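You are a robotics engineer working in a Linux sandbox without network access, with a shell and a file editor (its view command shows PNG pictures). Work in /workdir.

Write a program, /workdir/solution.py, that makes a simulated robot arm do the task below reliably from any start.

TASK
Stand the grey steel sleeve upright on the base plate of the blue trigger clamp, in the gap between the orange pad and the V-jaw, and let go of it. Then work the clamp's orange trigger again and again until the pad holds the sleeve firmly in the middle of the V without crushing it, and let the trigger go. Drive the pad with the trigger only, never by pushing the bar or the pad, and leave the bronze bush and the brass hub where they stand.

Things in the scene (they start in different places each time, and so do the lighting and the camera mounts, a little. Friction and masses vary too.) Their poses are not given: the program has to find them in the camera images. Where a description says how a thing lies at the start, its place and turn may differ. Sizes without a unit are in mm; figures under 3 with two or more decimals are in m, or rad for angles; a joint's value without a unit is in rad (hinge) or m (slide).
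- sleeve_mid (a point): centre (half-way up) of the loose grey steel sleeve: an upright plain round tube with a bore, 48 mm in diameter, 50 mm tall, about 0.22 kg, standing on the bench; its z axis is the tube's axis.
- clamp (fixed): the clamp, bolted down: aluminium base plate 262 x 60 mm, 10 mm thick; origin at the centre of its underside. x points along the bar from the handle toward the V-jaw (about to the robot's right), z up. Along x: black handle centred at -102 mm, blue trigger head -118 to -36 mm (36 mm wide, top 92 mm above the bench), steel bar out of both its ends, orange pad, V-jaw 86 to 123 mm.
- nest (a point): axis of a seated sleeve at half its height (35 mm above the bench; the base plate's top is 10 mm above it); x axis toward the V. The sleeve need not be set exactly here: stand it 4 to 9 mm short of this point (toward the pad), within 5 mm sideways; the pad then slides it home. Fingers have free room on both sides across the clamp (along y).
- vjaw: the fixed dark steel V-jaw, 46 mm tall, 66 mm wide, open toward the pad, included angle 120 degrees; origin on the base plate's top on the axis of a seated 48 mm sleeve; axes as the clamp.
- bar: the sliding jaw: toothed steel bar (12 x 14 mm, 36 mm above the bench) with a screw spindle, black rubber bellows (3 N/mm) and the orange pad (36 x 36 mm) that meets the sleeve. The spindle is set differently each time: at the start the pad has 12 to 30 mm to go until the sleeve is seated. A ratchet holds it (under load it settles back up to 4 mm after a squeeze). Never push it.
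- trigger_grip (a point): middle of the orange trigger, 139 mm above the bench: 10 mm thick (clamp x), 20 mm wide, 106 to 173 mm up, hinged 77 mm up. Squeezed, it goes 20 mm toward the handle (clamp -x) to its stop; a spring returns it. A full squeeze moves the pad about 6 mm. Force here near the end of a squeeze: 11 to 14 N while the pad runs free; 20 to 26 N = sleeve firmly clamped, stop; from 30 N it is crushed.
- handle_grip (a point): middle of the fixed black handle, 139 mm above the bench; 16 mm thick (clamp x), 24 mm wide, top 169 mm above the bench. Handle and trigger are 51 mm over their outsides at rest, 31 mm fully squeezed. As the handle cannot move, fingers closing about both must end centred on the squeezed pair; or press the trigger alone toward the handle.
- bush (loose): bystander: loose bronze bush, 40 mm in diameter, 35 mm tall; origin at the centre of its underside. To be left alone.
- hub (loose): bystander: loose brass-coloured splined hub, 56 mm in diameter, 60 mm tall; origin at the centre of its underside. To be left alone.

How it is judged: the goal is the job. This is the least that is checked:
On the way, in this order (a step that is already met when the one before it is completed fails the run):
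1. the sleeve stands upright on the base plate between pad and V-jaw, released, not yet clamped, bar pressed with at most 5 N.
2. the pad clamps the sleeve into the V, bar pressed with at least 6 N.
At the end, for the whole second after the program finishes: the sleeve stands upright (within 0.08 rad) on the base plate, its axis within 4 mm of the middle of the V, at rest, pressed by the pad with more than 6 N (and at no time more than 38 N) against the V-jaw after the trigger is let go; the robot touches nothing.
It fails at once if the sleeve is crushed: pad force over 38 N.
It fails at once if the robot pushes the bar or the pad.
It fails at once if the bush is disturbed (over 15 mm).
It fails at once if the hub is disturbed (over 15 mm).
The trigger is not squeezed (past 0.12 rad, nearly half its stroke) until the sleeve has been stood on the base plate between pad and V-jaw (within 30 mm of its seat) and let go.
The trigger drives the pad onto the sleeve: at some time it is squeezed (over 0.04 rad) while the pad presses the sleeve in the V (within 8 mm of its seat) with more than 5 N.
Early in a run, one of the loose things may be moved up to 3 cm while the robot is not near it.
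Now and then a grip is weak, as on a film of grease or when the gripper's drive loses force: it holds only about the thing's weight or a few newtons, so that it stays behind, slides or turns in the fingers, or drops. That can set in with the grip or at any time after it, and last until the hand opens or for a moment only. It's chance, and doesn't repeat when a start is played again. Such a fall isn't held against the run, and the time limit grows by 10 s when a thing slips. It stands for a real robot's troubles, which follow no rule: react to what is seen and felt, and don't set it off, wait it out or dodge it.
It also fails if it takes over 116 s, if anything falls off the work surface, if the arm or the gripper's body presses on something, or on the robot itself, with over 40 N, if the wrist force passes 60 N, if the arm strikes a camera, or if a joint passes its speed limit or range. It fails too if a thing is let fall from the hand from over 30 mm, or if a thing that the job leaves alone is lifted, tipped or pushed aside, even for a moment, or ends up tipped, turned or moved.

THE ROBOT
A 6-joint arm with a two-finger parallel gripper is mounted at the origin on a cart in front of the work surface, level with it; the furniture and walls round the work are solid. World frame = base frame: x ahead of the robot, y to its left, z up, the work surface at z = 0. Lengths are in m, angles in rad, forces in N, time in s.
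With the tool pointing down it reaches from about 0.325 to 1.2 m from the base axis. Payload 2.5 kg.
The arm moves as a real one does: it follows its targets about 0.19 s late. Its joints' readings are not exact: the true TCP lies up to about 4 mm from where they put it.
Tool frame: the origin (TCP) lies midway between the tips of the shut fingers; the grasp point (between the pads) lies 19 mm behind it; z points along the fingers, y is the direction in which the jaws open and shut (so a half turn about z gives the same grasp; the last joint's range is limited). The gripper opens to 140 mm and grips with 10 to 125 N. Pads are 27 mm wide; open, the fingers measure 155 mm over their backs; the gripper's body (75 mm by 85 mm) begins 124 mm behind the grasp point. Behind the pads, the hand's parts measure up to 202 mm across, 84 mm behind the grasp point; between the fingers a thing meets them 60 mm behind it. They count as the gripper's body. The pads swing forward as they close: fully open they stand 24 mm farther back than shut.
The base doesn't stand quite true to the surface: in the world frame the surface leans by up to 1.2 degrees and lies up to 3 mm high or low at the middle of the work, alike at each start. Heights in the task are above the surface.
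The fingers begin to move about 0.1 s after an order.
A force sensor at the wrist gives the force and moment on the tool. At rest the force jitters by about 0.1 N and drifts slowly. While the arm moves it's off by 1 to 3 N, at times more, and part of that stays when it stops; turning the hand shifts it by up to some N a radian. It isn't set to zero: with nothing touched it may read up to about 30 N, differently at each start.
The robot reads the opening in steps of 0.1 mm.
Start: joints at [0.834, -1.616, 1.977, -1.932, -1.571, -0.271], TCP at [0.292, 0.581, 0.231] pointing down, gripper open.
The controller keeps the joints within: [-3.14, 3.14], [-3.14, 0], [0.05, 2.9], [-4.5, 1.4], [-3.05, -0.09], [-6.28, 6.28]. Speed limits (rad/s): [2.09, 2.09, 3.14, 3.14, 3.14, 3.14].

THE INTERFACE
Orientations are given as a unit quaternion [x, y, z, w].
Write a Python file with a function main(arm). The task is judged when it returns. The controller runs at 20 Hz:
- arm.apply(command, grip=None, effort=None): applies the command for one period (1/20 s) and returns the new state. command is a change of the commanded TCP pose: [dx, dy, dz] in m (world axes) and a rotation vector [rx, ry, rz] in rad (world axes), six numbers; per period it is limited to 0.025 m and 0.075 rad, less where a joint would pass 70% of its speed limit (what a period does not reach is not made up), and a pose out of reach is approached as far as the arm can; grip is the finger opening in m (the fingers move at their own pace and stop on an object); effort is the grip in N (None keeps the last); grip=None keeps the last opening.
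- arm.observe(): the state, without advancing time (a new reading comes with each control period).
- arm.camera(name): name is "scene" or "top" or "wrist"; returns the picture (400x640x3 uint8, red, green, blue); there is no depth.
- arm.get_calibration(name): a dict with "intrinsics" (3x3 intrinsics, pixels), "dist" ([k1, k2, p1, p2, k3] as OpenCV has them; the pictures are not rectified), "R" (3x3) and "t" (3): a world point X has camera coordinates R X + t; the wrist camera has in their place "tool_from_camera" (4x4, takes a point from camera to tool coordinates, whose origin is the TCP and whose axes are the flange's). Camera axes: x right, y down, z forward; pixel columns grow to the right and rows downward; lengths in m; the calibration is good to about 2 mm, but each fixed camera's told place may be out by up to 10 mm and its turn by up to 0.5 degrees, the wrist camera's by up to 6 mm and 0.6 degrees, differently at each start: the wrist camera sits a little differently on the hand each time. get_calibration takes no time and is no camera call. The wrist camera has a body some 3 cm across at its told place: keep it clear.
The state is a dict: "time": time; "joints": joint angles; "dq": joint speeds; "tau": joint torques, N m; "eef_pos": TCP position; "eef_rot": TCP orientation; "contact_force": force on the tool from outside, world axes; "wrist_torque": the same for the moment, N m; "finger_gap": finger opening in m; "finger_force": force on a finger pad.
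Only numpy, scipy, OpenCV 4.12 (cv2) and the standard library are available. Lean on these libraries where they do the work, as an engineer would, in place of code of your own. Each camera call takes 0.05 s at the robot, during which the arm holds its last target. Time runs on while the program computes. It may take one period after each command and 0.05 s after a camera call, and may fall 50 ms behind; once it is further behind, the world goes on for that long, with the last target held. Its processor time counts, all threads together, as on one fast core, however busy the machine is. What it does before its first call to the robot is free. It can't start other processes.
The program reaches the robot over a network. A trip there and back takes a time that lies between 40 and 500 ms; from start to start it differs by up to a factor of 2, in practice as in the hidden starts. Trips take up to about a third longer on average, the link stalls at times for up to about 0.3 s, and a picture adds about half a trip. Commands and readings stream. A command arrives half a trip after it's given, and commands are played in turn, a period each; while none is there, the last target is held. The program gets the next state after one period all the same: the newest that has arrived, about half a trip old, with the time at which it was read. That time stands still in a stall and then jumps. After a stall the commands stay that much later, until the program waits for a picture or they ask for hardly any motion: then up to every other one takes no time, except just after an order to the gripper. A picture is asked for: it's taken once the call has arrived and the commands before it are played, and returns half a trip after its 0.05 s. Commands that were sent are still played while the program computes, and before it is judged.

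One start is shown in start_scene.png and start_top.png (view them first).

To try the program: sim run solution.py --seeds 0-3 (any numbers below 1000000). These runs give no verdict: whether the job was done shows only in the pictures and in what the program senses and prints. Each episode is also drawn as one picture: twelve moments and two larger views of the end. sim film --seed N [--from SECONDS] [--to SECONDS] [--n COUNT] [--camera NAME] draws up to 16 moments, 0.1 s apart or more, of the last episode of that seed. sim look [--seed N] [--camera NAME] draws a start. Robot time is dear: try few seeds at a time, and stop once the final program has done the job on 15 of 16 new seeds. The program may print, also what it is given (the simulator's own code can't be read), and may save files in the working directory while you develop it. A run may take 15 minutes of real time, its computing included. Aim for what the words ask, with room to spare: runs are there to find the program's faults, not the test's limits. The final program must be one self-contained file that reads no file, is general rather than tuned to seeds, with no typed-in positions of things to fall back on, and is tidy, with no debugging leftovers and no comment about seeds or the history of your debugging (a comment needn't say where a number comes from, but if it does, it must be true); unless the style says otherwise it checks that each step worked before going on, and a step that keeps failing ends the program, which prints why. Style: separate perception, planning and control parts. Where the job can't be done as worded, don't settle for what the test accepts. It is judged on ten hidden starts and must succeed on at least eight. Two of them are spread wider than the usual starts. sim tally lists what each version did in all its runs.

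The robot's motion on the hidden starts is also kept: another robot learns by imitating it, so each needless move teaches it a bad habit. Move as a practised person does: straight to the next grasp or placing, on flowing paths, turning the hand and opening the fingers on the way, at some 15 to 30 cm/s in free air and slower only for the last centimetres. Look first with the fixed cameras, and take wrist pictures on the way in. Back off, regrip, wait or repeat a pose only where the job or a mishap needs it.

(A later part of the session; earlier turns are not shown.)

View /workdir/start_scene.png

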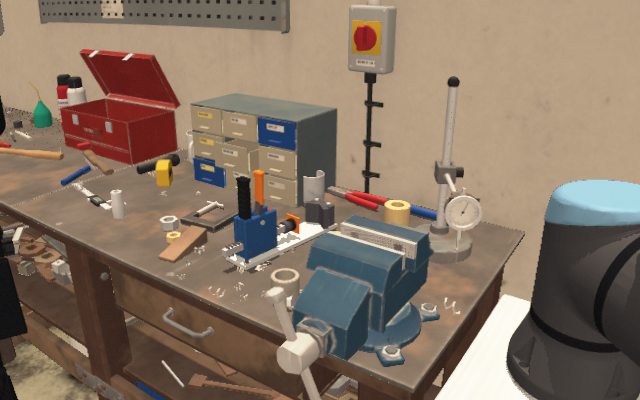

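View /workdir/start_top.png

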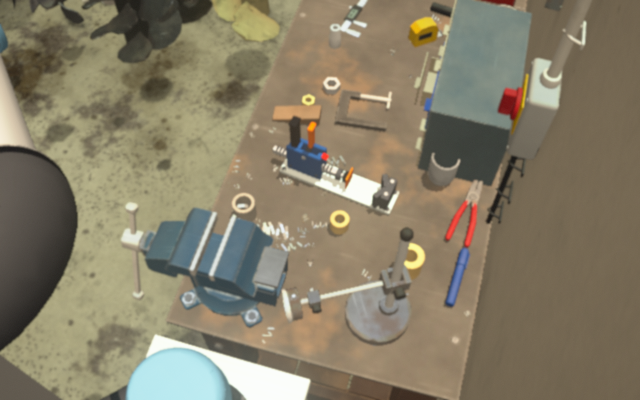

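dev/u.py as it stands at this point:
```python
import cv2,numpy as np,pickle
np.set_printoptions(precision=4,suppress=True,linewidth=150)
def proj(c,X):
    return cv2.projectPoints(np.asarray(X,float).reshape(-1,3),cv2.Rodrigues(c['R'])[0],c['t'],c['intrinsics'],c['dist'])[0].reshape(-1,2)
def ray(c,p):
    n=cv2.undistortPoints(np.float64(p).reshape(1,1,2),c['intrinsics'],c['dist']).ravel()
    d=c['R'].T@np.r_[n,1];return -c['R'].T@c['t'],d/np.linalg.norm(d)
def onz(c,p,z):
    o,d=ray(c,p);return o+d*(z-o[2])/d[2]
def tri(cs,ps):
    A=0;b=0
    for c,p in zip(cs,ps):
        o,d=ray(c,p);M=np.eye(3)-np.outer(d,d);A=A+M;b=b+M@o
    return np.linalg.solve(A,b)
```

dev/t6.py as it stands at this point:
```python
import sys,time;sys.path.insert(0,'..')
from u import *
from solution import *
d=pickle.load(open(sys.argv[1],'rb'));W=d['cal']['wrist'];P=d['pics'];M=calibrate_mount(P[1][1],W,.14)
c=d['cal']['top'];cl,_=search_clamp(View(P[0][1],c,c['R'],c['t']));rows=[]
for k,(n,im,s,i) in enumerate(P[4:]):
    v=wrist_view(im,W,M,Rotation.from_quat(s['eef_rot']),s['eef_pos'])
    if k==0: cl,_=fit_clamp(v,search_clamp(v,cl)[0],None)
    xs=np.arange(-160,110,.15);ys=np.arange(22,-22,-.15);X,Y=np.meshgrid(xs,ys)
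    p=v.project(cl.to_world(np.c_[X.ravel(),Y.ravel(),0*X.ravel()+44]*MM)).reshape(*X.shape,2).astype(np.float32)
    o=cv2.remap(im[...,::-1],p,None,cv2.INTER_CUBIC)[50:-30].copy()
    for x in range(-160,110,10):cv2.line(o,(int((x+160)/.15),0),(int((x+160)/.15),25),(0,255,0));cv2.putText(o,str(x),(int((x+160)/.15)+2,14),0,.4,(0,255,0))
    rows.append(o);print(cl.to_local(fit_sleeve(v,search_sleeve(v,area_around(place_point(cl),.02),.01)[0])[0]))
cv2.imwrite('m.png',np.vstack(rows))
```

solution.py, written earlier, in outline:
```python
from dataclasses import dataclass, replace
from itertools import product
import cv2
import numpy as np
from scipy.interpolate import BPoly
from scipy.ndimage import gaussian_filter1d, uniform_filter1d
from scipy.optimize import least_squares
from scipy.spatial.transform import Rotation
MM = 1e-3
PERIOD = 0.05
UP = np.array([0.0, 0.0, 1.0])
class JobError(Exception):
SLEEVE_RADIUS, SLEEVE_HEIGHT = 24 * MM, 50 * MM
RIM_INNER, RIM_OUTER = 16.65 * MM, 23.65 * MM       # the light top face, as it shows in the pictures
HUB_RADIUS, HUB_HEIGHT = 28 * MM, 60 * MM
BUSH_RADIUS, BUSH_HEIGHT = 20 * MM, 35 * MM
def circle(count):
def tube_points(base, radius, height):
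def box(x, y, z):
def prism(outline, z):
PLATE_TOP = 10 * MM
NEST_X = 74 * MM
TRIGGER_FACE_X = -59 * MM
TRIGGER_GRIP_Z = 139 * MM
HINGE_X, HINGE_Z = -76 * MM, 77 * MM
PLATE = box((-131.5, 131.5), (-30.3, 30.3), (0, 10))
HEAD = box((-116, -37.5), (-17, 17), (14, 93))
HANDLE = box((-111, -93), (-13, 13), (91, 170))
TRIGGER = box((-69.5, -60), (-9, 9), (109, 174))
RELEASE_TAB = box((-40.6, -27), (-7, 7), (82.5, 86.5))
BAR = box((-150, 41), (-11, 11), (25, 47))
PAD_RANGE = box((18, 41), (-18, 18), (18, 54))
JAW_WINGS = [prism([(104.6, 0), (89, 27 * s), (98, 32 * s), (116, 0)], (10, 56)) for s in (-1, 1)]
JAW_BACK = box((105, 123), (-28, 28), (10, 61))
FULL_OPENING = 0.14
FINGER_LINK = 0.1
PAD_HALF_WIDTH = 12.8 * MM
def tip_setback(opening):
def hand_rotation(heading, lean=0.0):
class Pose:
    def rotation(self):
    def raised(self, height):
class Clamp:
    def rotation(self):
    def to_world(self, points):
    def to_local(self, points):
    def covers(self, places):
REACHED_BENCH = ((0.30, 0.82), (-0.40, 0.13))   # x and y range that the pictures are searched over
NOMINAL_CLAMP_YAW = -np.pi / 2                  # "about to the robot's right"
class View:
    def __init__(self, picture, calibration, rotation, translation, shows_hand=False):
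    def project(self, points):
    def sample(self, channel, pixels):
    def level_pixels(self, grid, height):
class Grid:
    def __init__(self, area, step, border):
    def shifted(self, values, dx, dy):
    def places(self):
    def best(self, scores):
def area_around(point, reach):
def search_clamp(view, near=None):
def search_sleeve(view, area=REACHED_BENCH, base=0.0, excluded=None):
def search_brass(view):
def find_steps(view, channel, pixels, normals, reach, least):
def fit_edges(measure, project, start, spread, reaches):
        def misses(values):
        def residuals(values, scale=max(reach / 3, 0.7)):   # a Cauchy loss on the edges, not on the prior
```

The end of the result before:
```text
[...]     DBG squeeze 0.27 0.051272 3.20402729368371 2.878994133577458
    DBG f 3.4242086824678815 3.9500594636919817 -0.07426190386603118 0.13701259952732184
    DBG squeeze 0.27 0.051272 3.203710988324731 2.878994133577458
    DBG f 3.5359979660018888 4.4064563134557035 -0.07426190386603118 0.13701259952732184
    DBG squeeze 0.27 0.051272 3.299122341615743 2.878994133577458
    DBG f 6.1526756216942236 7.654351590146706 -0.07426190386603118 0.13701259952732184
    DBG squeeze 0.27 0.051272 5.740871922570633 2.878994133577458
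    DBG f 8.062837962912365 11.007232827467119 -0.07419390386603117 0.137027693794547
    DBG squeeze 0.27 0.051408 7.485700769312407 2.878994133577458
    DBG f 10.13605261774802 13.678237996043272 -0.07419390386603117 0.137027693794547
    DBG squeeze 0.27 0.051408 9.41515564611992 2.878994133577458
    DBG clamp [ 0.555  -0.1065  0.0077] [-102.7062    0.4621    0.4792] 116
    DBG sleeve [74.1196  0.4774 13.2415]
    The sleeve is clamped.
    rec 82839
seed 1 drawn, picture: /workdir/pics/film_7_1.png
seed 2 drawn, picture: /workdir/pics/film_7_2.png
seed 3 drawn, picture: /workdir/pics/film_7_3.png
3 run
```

```bash
cd /workdir/dev; cat > t6.py <<'E'
import sys,time;sys.path.insert(0,'..')
from u import *
from solution import *
rows=[]
for f in sys.argv[1:]:
  d=pickle.load(open('../data/r_%s.pkl'%f,'rb'));W=d['cal']['wrist'];P=d['pics'];M=calibrate_mount(P[1][1],W,.14);print((M-W['tool_from_camera'])[:3,3])
  c=d['cal']['top'];cl,_=search_clamp(View(P[0][1],c,c['R'],c['t']));R=[]
  for k,(n,im,s,i) in enumerate(P[4:-3]):
    v=wrist_view(im,W,M,Rotation.from_quat(s['eef_rot']),s['eef_pos'])
    if k==0: cl,_=fit_clamp(v,search_clamp(v,cl)[0],None)
    xs=np.arange(-30,110,.15);ys=np.arange(7,-7,-.15);X,Y=np.meshgrid(xs,ys)
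    p=v.project(cl.to_world(np.c_[X.ravel(),Y.ravel(),0*X.ravel()+43]*MM)).reshape(*X.shape,2).astype(np.float32)
    o=cv2.remap(im[...,::-1],p,None,cv2.INTER_CUBIC).copy()
    for x in range(-30,110,10):cv2.line(o,(int((x+30)/.15),0),(int((x+30)/.15),25),(0,255,0));cv2.putText(o,str(x),(int((x+30)/.15)+2,14),0,.4,(0,255,0))
    R.append(o)
  rows.append(R)
A=np.vstack(rows[0]);B=np.vstack(sum(rows[1:],[]));h=max(len(A),len(B));pad=lambda a:np.pad(a,((0,h-len(a)),(0,0),(0,0)))
cv2.imwrite('m.png',np.hstack([pad(A),pad(B)]))
E
python3 t6.py 74451 81302 82839
cat > show.py <<'E'
import sys
from u import *
rows=[]
for f in sys.argv[1:]:
  P=pickle.load(open('../data/r_%s.pkl'%f,'rb'))['pics'];rows.append(np.hstack([p[1][...,::-1] for p in P[2:5]]))
cv2.imwrite('m2.png',np.vstack(rows))
E
python3 show.py 74451 81302 82839
```

View /workdir/dev/m.png

View /workdir/dev/m2.png

```text
[0.0017 0.0039 0.0013]
[ 0.0035 -0.0015  0.    ]
[-0.0012 -0.0001  0.0032]
```

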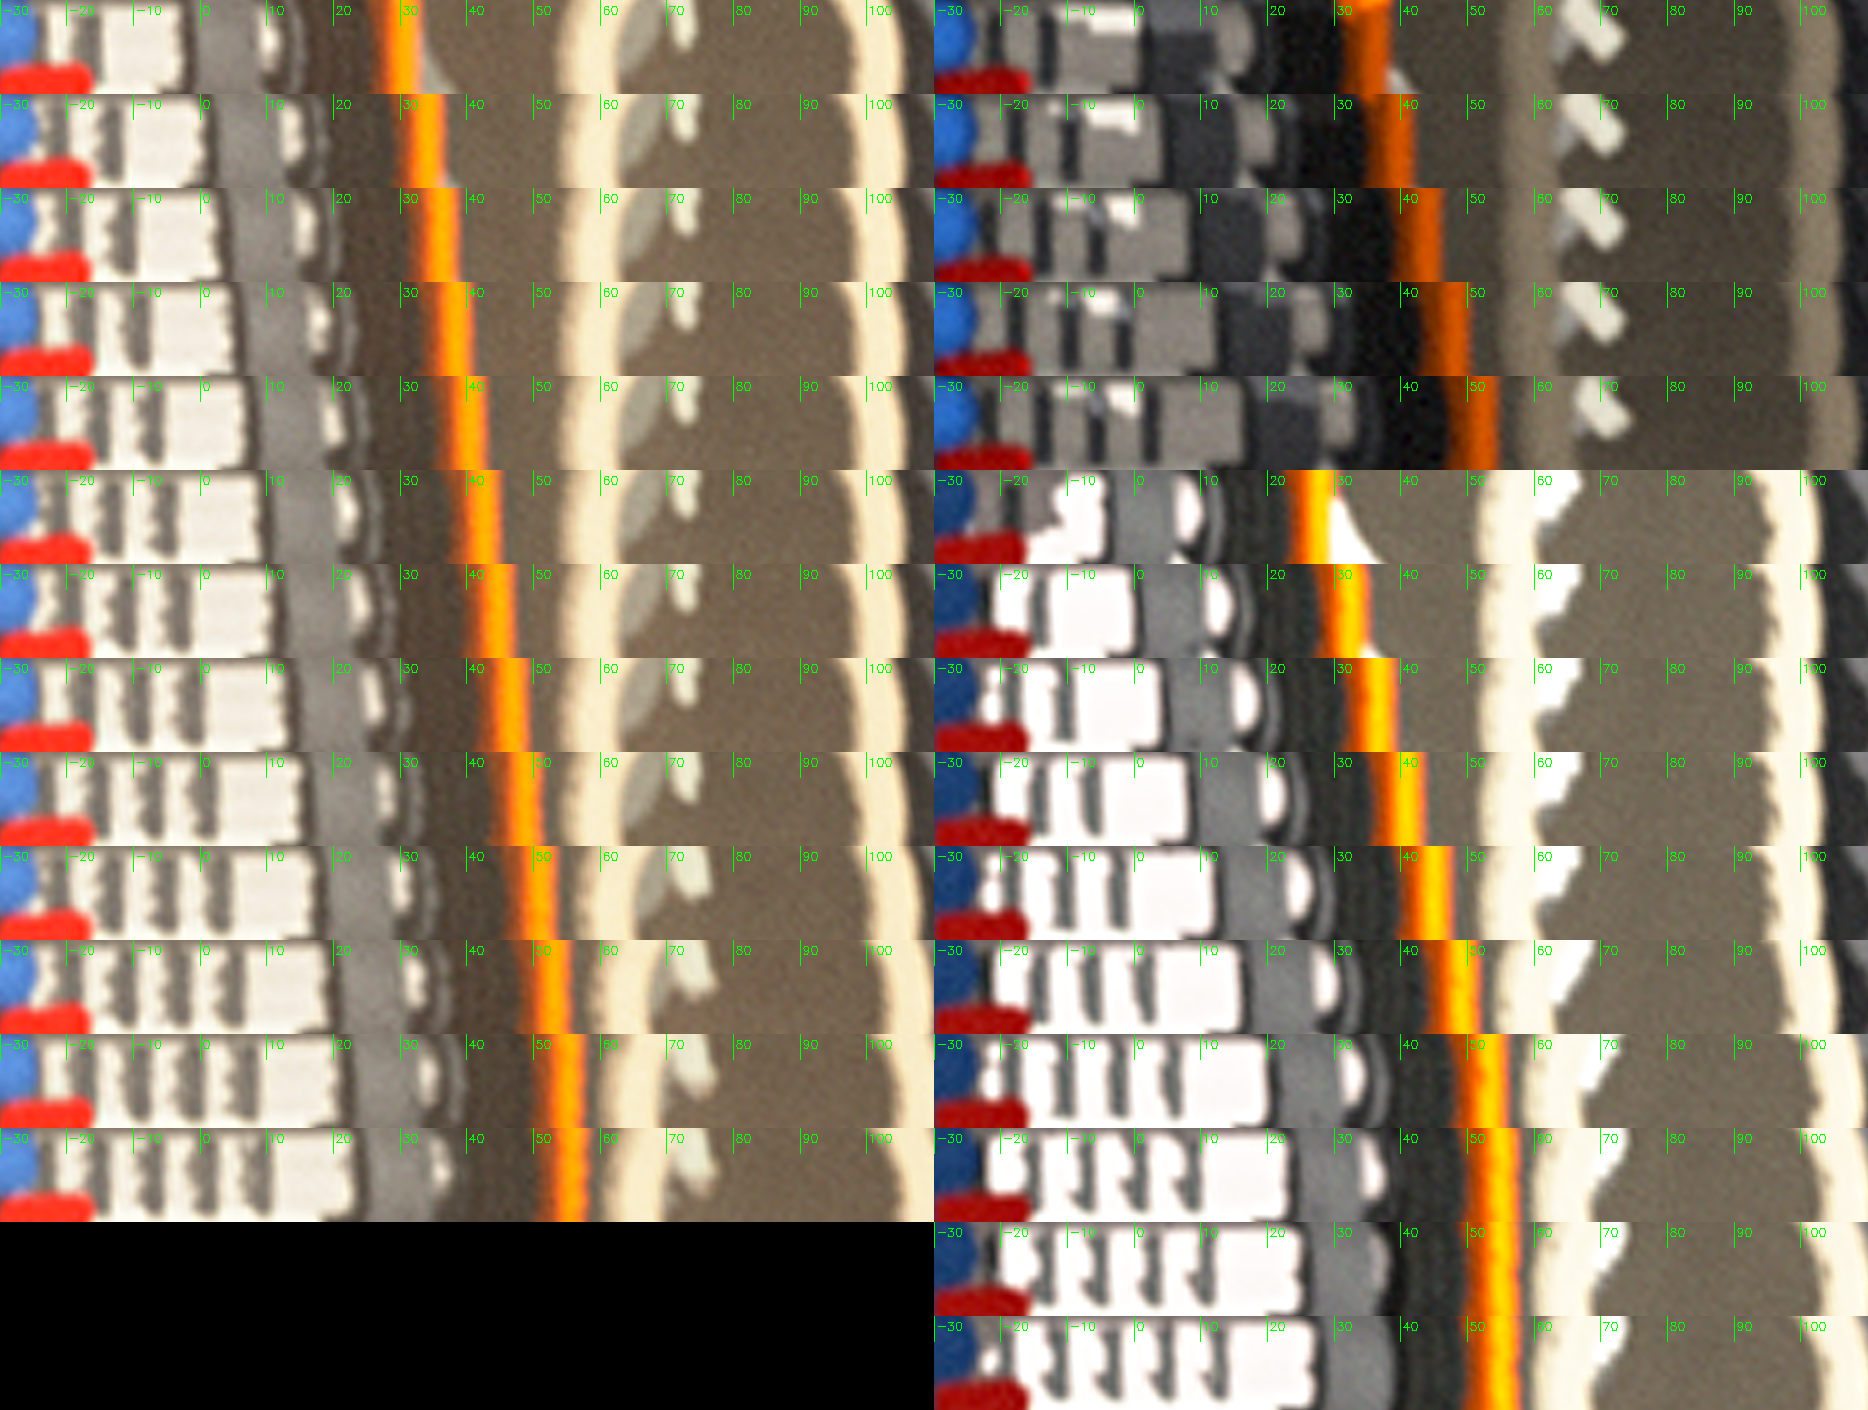

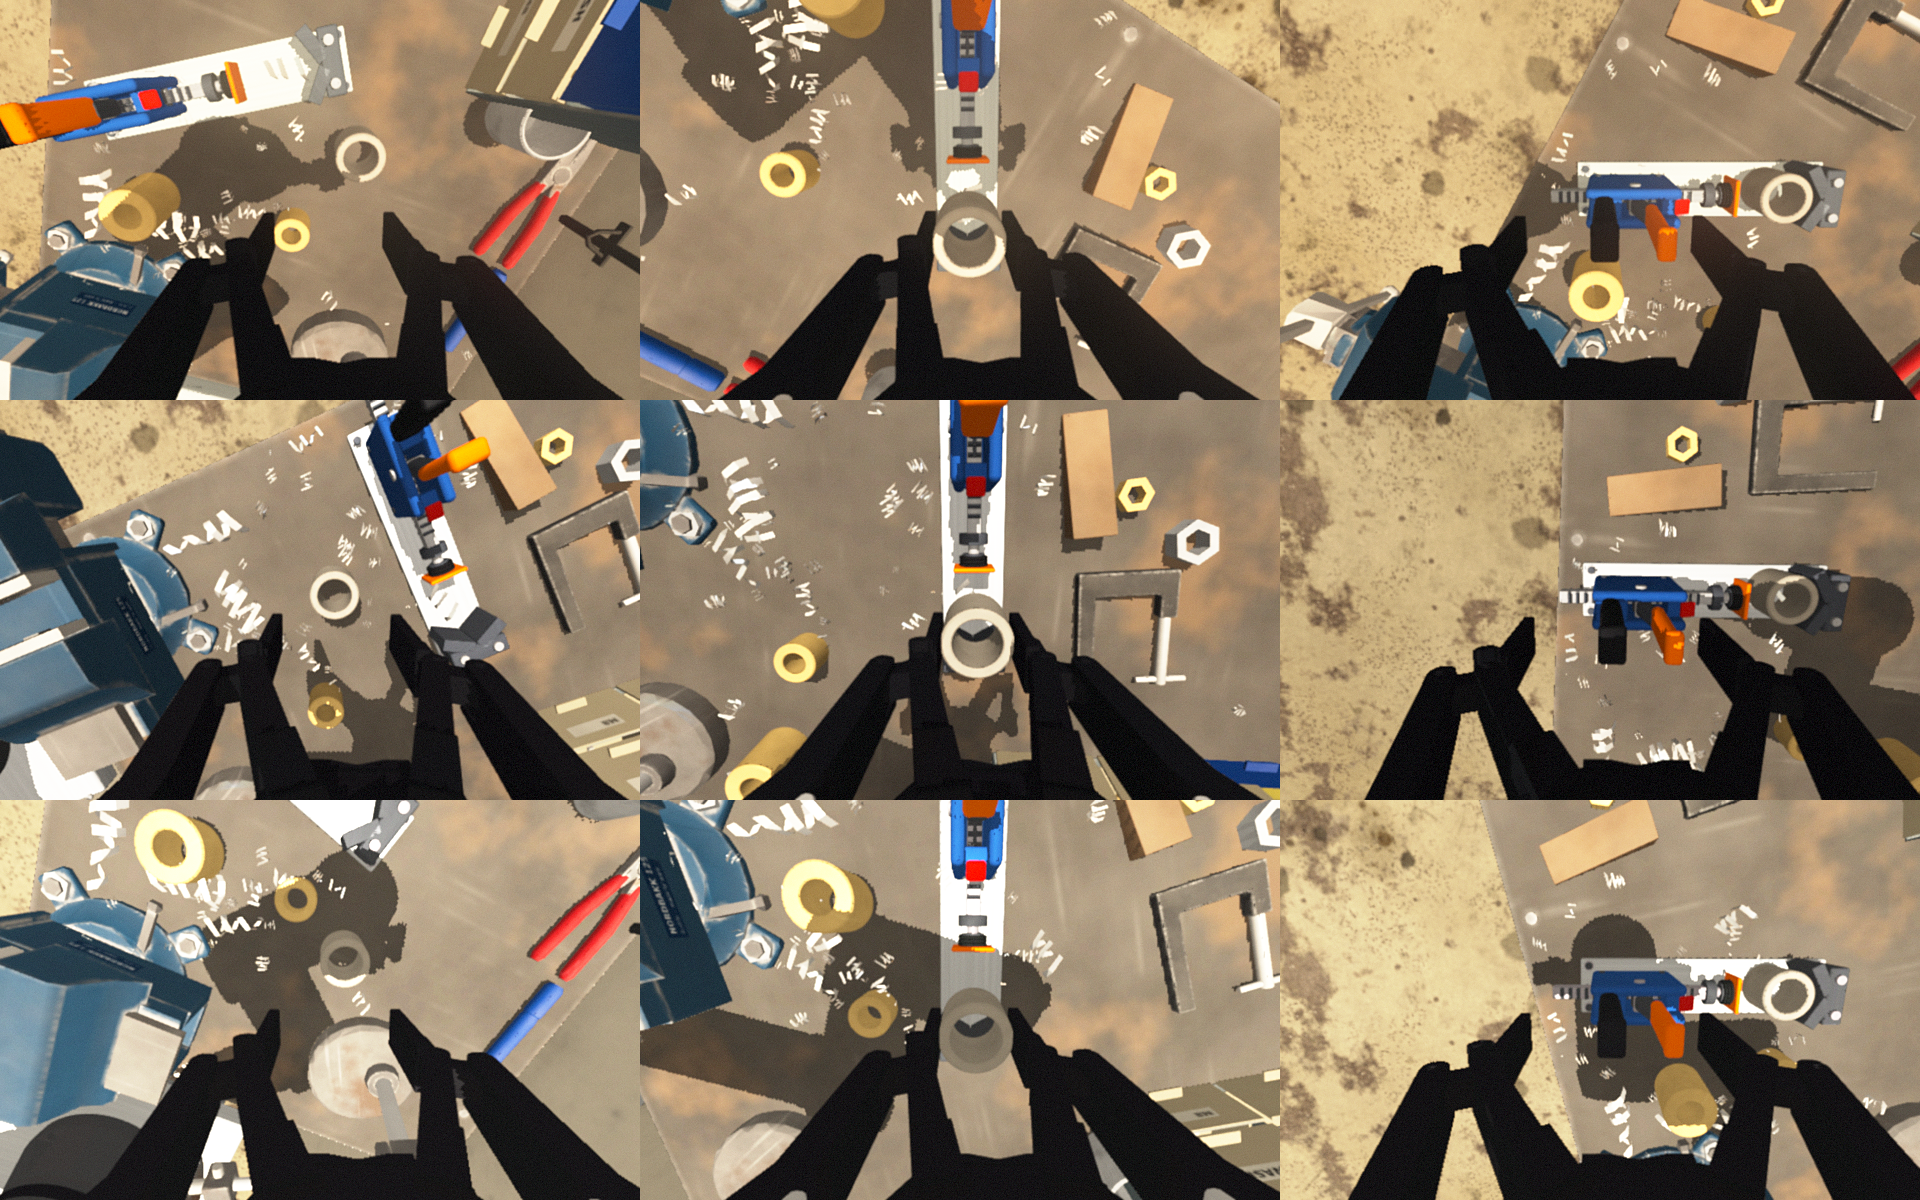

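```bash
cd /workdir/dev; cat > comp.py <<'E'
# bellows compression from the wrist pictures (offline check): collar rear edge vs pad front edge
import sys;sys.path.insert(0,'..')
from u import *
from solution import *
from scipy.ndimage import maximum_filter1d,minimum_filter1d
def measure(v,cl):
    xs=np.arange(-22,64,.1)
    def prof(ch,z,ys): return np.nanmean(v.sample(ch,v.project(cl.to_world(np.array([[x,y,z] for y in ys for x in xs])*MM)).reshape(len(ys),-1,2)),0)
    o=prof(v.orange,53,(-9,-6,-3,0,3,6,9));k=np.argmax(o);j=k+np.argmax(o[k:]<(o[k]+.08)/2);pad=xs[j]
    g=prof(v.light,43,(-3,-1,1,3));g=minimum_filter1d(maximum_filter1d(g,38),38);f=np.r_[np.zeros(12),g[:-24]-g[24:],np.zeros(12)]
    f[(xs>pad-21)|(xs<pad-36)]=0;f=gaussian_filter1d(f,4)
    return xs[np.argmax(f)],pad
def views(f):
    d=pickle.load(open('../data/r_%s.pkl'%f,'rb'));W=d['cal']['wrist'];P=d['pics'];M=calibrate_mount(P[1][1],W,.14)
    c=d['cal']['top'];cl,_=search_clamp(View(P[0][1],c,c['R'],c['t']))
    return d,cl,[wrist_view(im,W,M,Rotation.from_quat(s['eef_rot']),s['eef_pos']) for n,im,s,i in P[2:]]
if __name__=='__main__':
  for f,e in(('91570',None),('74451',-2),('81302',-2),('82839',-2)):
    d,cl,V=views(f);V=V[2:e];cl,_=fit_clamp(V[0],search_clamp(V[0],cl)[0]);m=np.array([measure(v,cl) for v in V]);print(f);print(m[:,0].round(1));print(m[:,1].round(1));print(((m[0,1]-m[0,0])-(m[:,1]-m[:,0])).round(1))
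    L=d['log'];i0=d['pics'][3][3];f0=L[i0+8][3]['contact_force'][2]
    for l in L[i0+20:i0+90]:
        if l[3]['contact_force'][2]-f0>4: print('touch',l[3]['eef_pos'],l[3]['time']);break
    i=[k for k,l in enumerate(L) if l[3]['finger_force']>5][0];print('grasp',L[i+2][3]['eef_pos'],L[i+2][3]['contact_force']-L[i-2][3]['contact_force'])
    print([(round(l[3]['eef_pos'][2]*1e3,1),round(l[3]['contact_force'][2]-f0)) for l in L[i0+22:i0+64:2]])
E
python3 comp.py 2>&1 | sed 's/np.float64//g'; python3 - <<'E'
import pickle,cv2,numpy as np
cv2.imwrite('m.png',np.vstack([np.hstack([p[1][...,::-1] for p in pickle.load(open('../data/r_%s.pkl'%f,'rb'))['pics'][-3:]]) for f in('74451','81302','82839')]))
E
```

View /workdir/dev/m.png

```text
/workdir/dev/comp.py:8: RuntimeWarning: Mean of empty slice
  def prof(ch,z,ys): return np.nanmean(v.sample(ch,v.project(cl.to_world(np.array([[x,y,z] for y in ys for x in xs])*MM)).reshape(len(ys),-1,2)),0)
91570
[ 2.7  8.6 12.7 17.7 21.6 25.5]
[36.1 42.6 46.8 51.6 51.7 51.8]
[ 0.  -0.6 -0.7 -0.5  3.3  7.1]
touch [ 0.5405 -0.1428  0.0425] 8.9
grasp [0.4921 0.0197 0.0308] [-1.3192  0.5019  8.3958]
[((44.9), -2), ((42.5), 9), ((41.5), 20), ((40.7), 20), ((40.1), 6), ((38.8), 1), ((38.5), 1), ((38.5), 1), ((38.5), 1), ((39.9), 0), ((44.3), 0), ((52.5), 0), ((72.7), -1), ((93.9), 0), ((115.3), 2), ((133.8), 2), ((147.6), 2), ((157.7), 2), ((169.2), 2), ((175.9), 2), ((180.9), 1)]
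74451
[-3.5 -0.2  1.8  3.9  6.   8.   9.9 12.  14.2 16.2 18.1 19.9 22.2 23.2]
[27.8 31.8 33.9 36.1 38.2 40.3 42.4 44.4 46.3 48.4 50.4 52.5 53.  53.1]
[ 0.  -0.7 -0.8 -0.9 -0.9 -1.  -1.2 -1.1 -0.8 -0.9 -1.  -1.3  0.5  1.4]
touch [ 0.6277 -0.0779  0.0306] 10.625
grasp [ 0.5812 -0.1737  0.0213] [-1.3263  0.7791  6.3803]
[((35.1), -1), ((31.5), -2), ((30.3), 9), ((30.0), 18), ((29.8), 18), ((29.0), 1), ((28.3), 1), ((28.2), 1), ((28.1), 1), ((29.1), 0), ((33.4), 0), ((43.1), 0), ((56.1), -1), ((80.3), 0), ((102.7), 2), ((118.1), 2), ((139.3), 0), ((149.4), 1), ((162.5), 1), ((169.7), 1), ((176.1), 1)]
81302
[ 0.5  3.8  7.6 -3.7  0.4  4.2]
[33.3 36.9 29.1 30.1 32.  35.5]
[ 0.  -0.3 11.3 -1.   1.2  1.5]
touch [ 0.6403 -0.0812  0.0306] 9.3167
grasp [ 0.5298 -0.0205  0.0197] [-1.6896  0.3772  8.3244]
[((35.3), -1), ((32.7), -1), ((31.6), -1), ((31.1), -1), ((30.6), 4), ((30.5), 7), ((30.4), 13), ((30.2), 1), ((30.2), 1), ((29.3), 1), ((29.2), 1), ((29.2), 1), ((29.3), 1), ((30.8), 0), ((34.5), 0), ((47.7), 0), ((65.2), 0), ((83.2), 0), ((105.4), 1), ((126.6), 2), ((141.2), 2)]
82839
[-5.  -0.6  3.5  7.5 11.5 15.4 19.4 22.5 24.3 26.3 26.3]
[23.4 28.  32.1 37.7 42.1 46.2 50.1 51.8 51.9 51.9 51.9]
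[ 0.  -0.2 -0.2 -1.8 -2.2 -2.4 -2.3 -0.9  0.8  2.8  2.8]
touch [ 0.5554 -0.1007  0.032 ] 10.1
grasp [ 0.4272 -0.1676  0.0223] [-0.6018  1.0037  6.072 ]
[((36.6), -1), ((33.6), -1), ((32.0), 9), ((31.8), 13), ((31.6), 17), ((31.3), 16), ((30.5), 1), ((30.0), 1), ((30.0), 1), ((30.0), 1), ((30.6), 0), ((34.7), 0), ((41.1), -1), ((59.4), 0), ((78.1), 1), ((96.6), 0), ((116.6), 1), ((132.5), 1), ((147.2), 2), ((158.9), 1), ((168.0), 2)]
```

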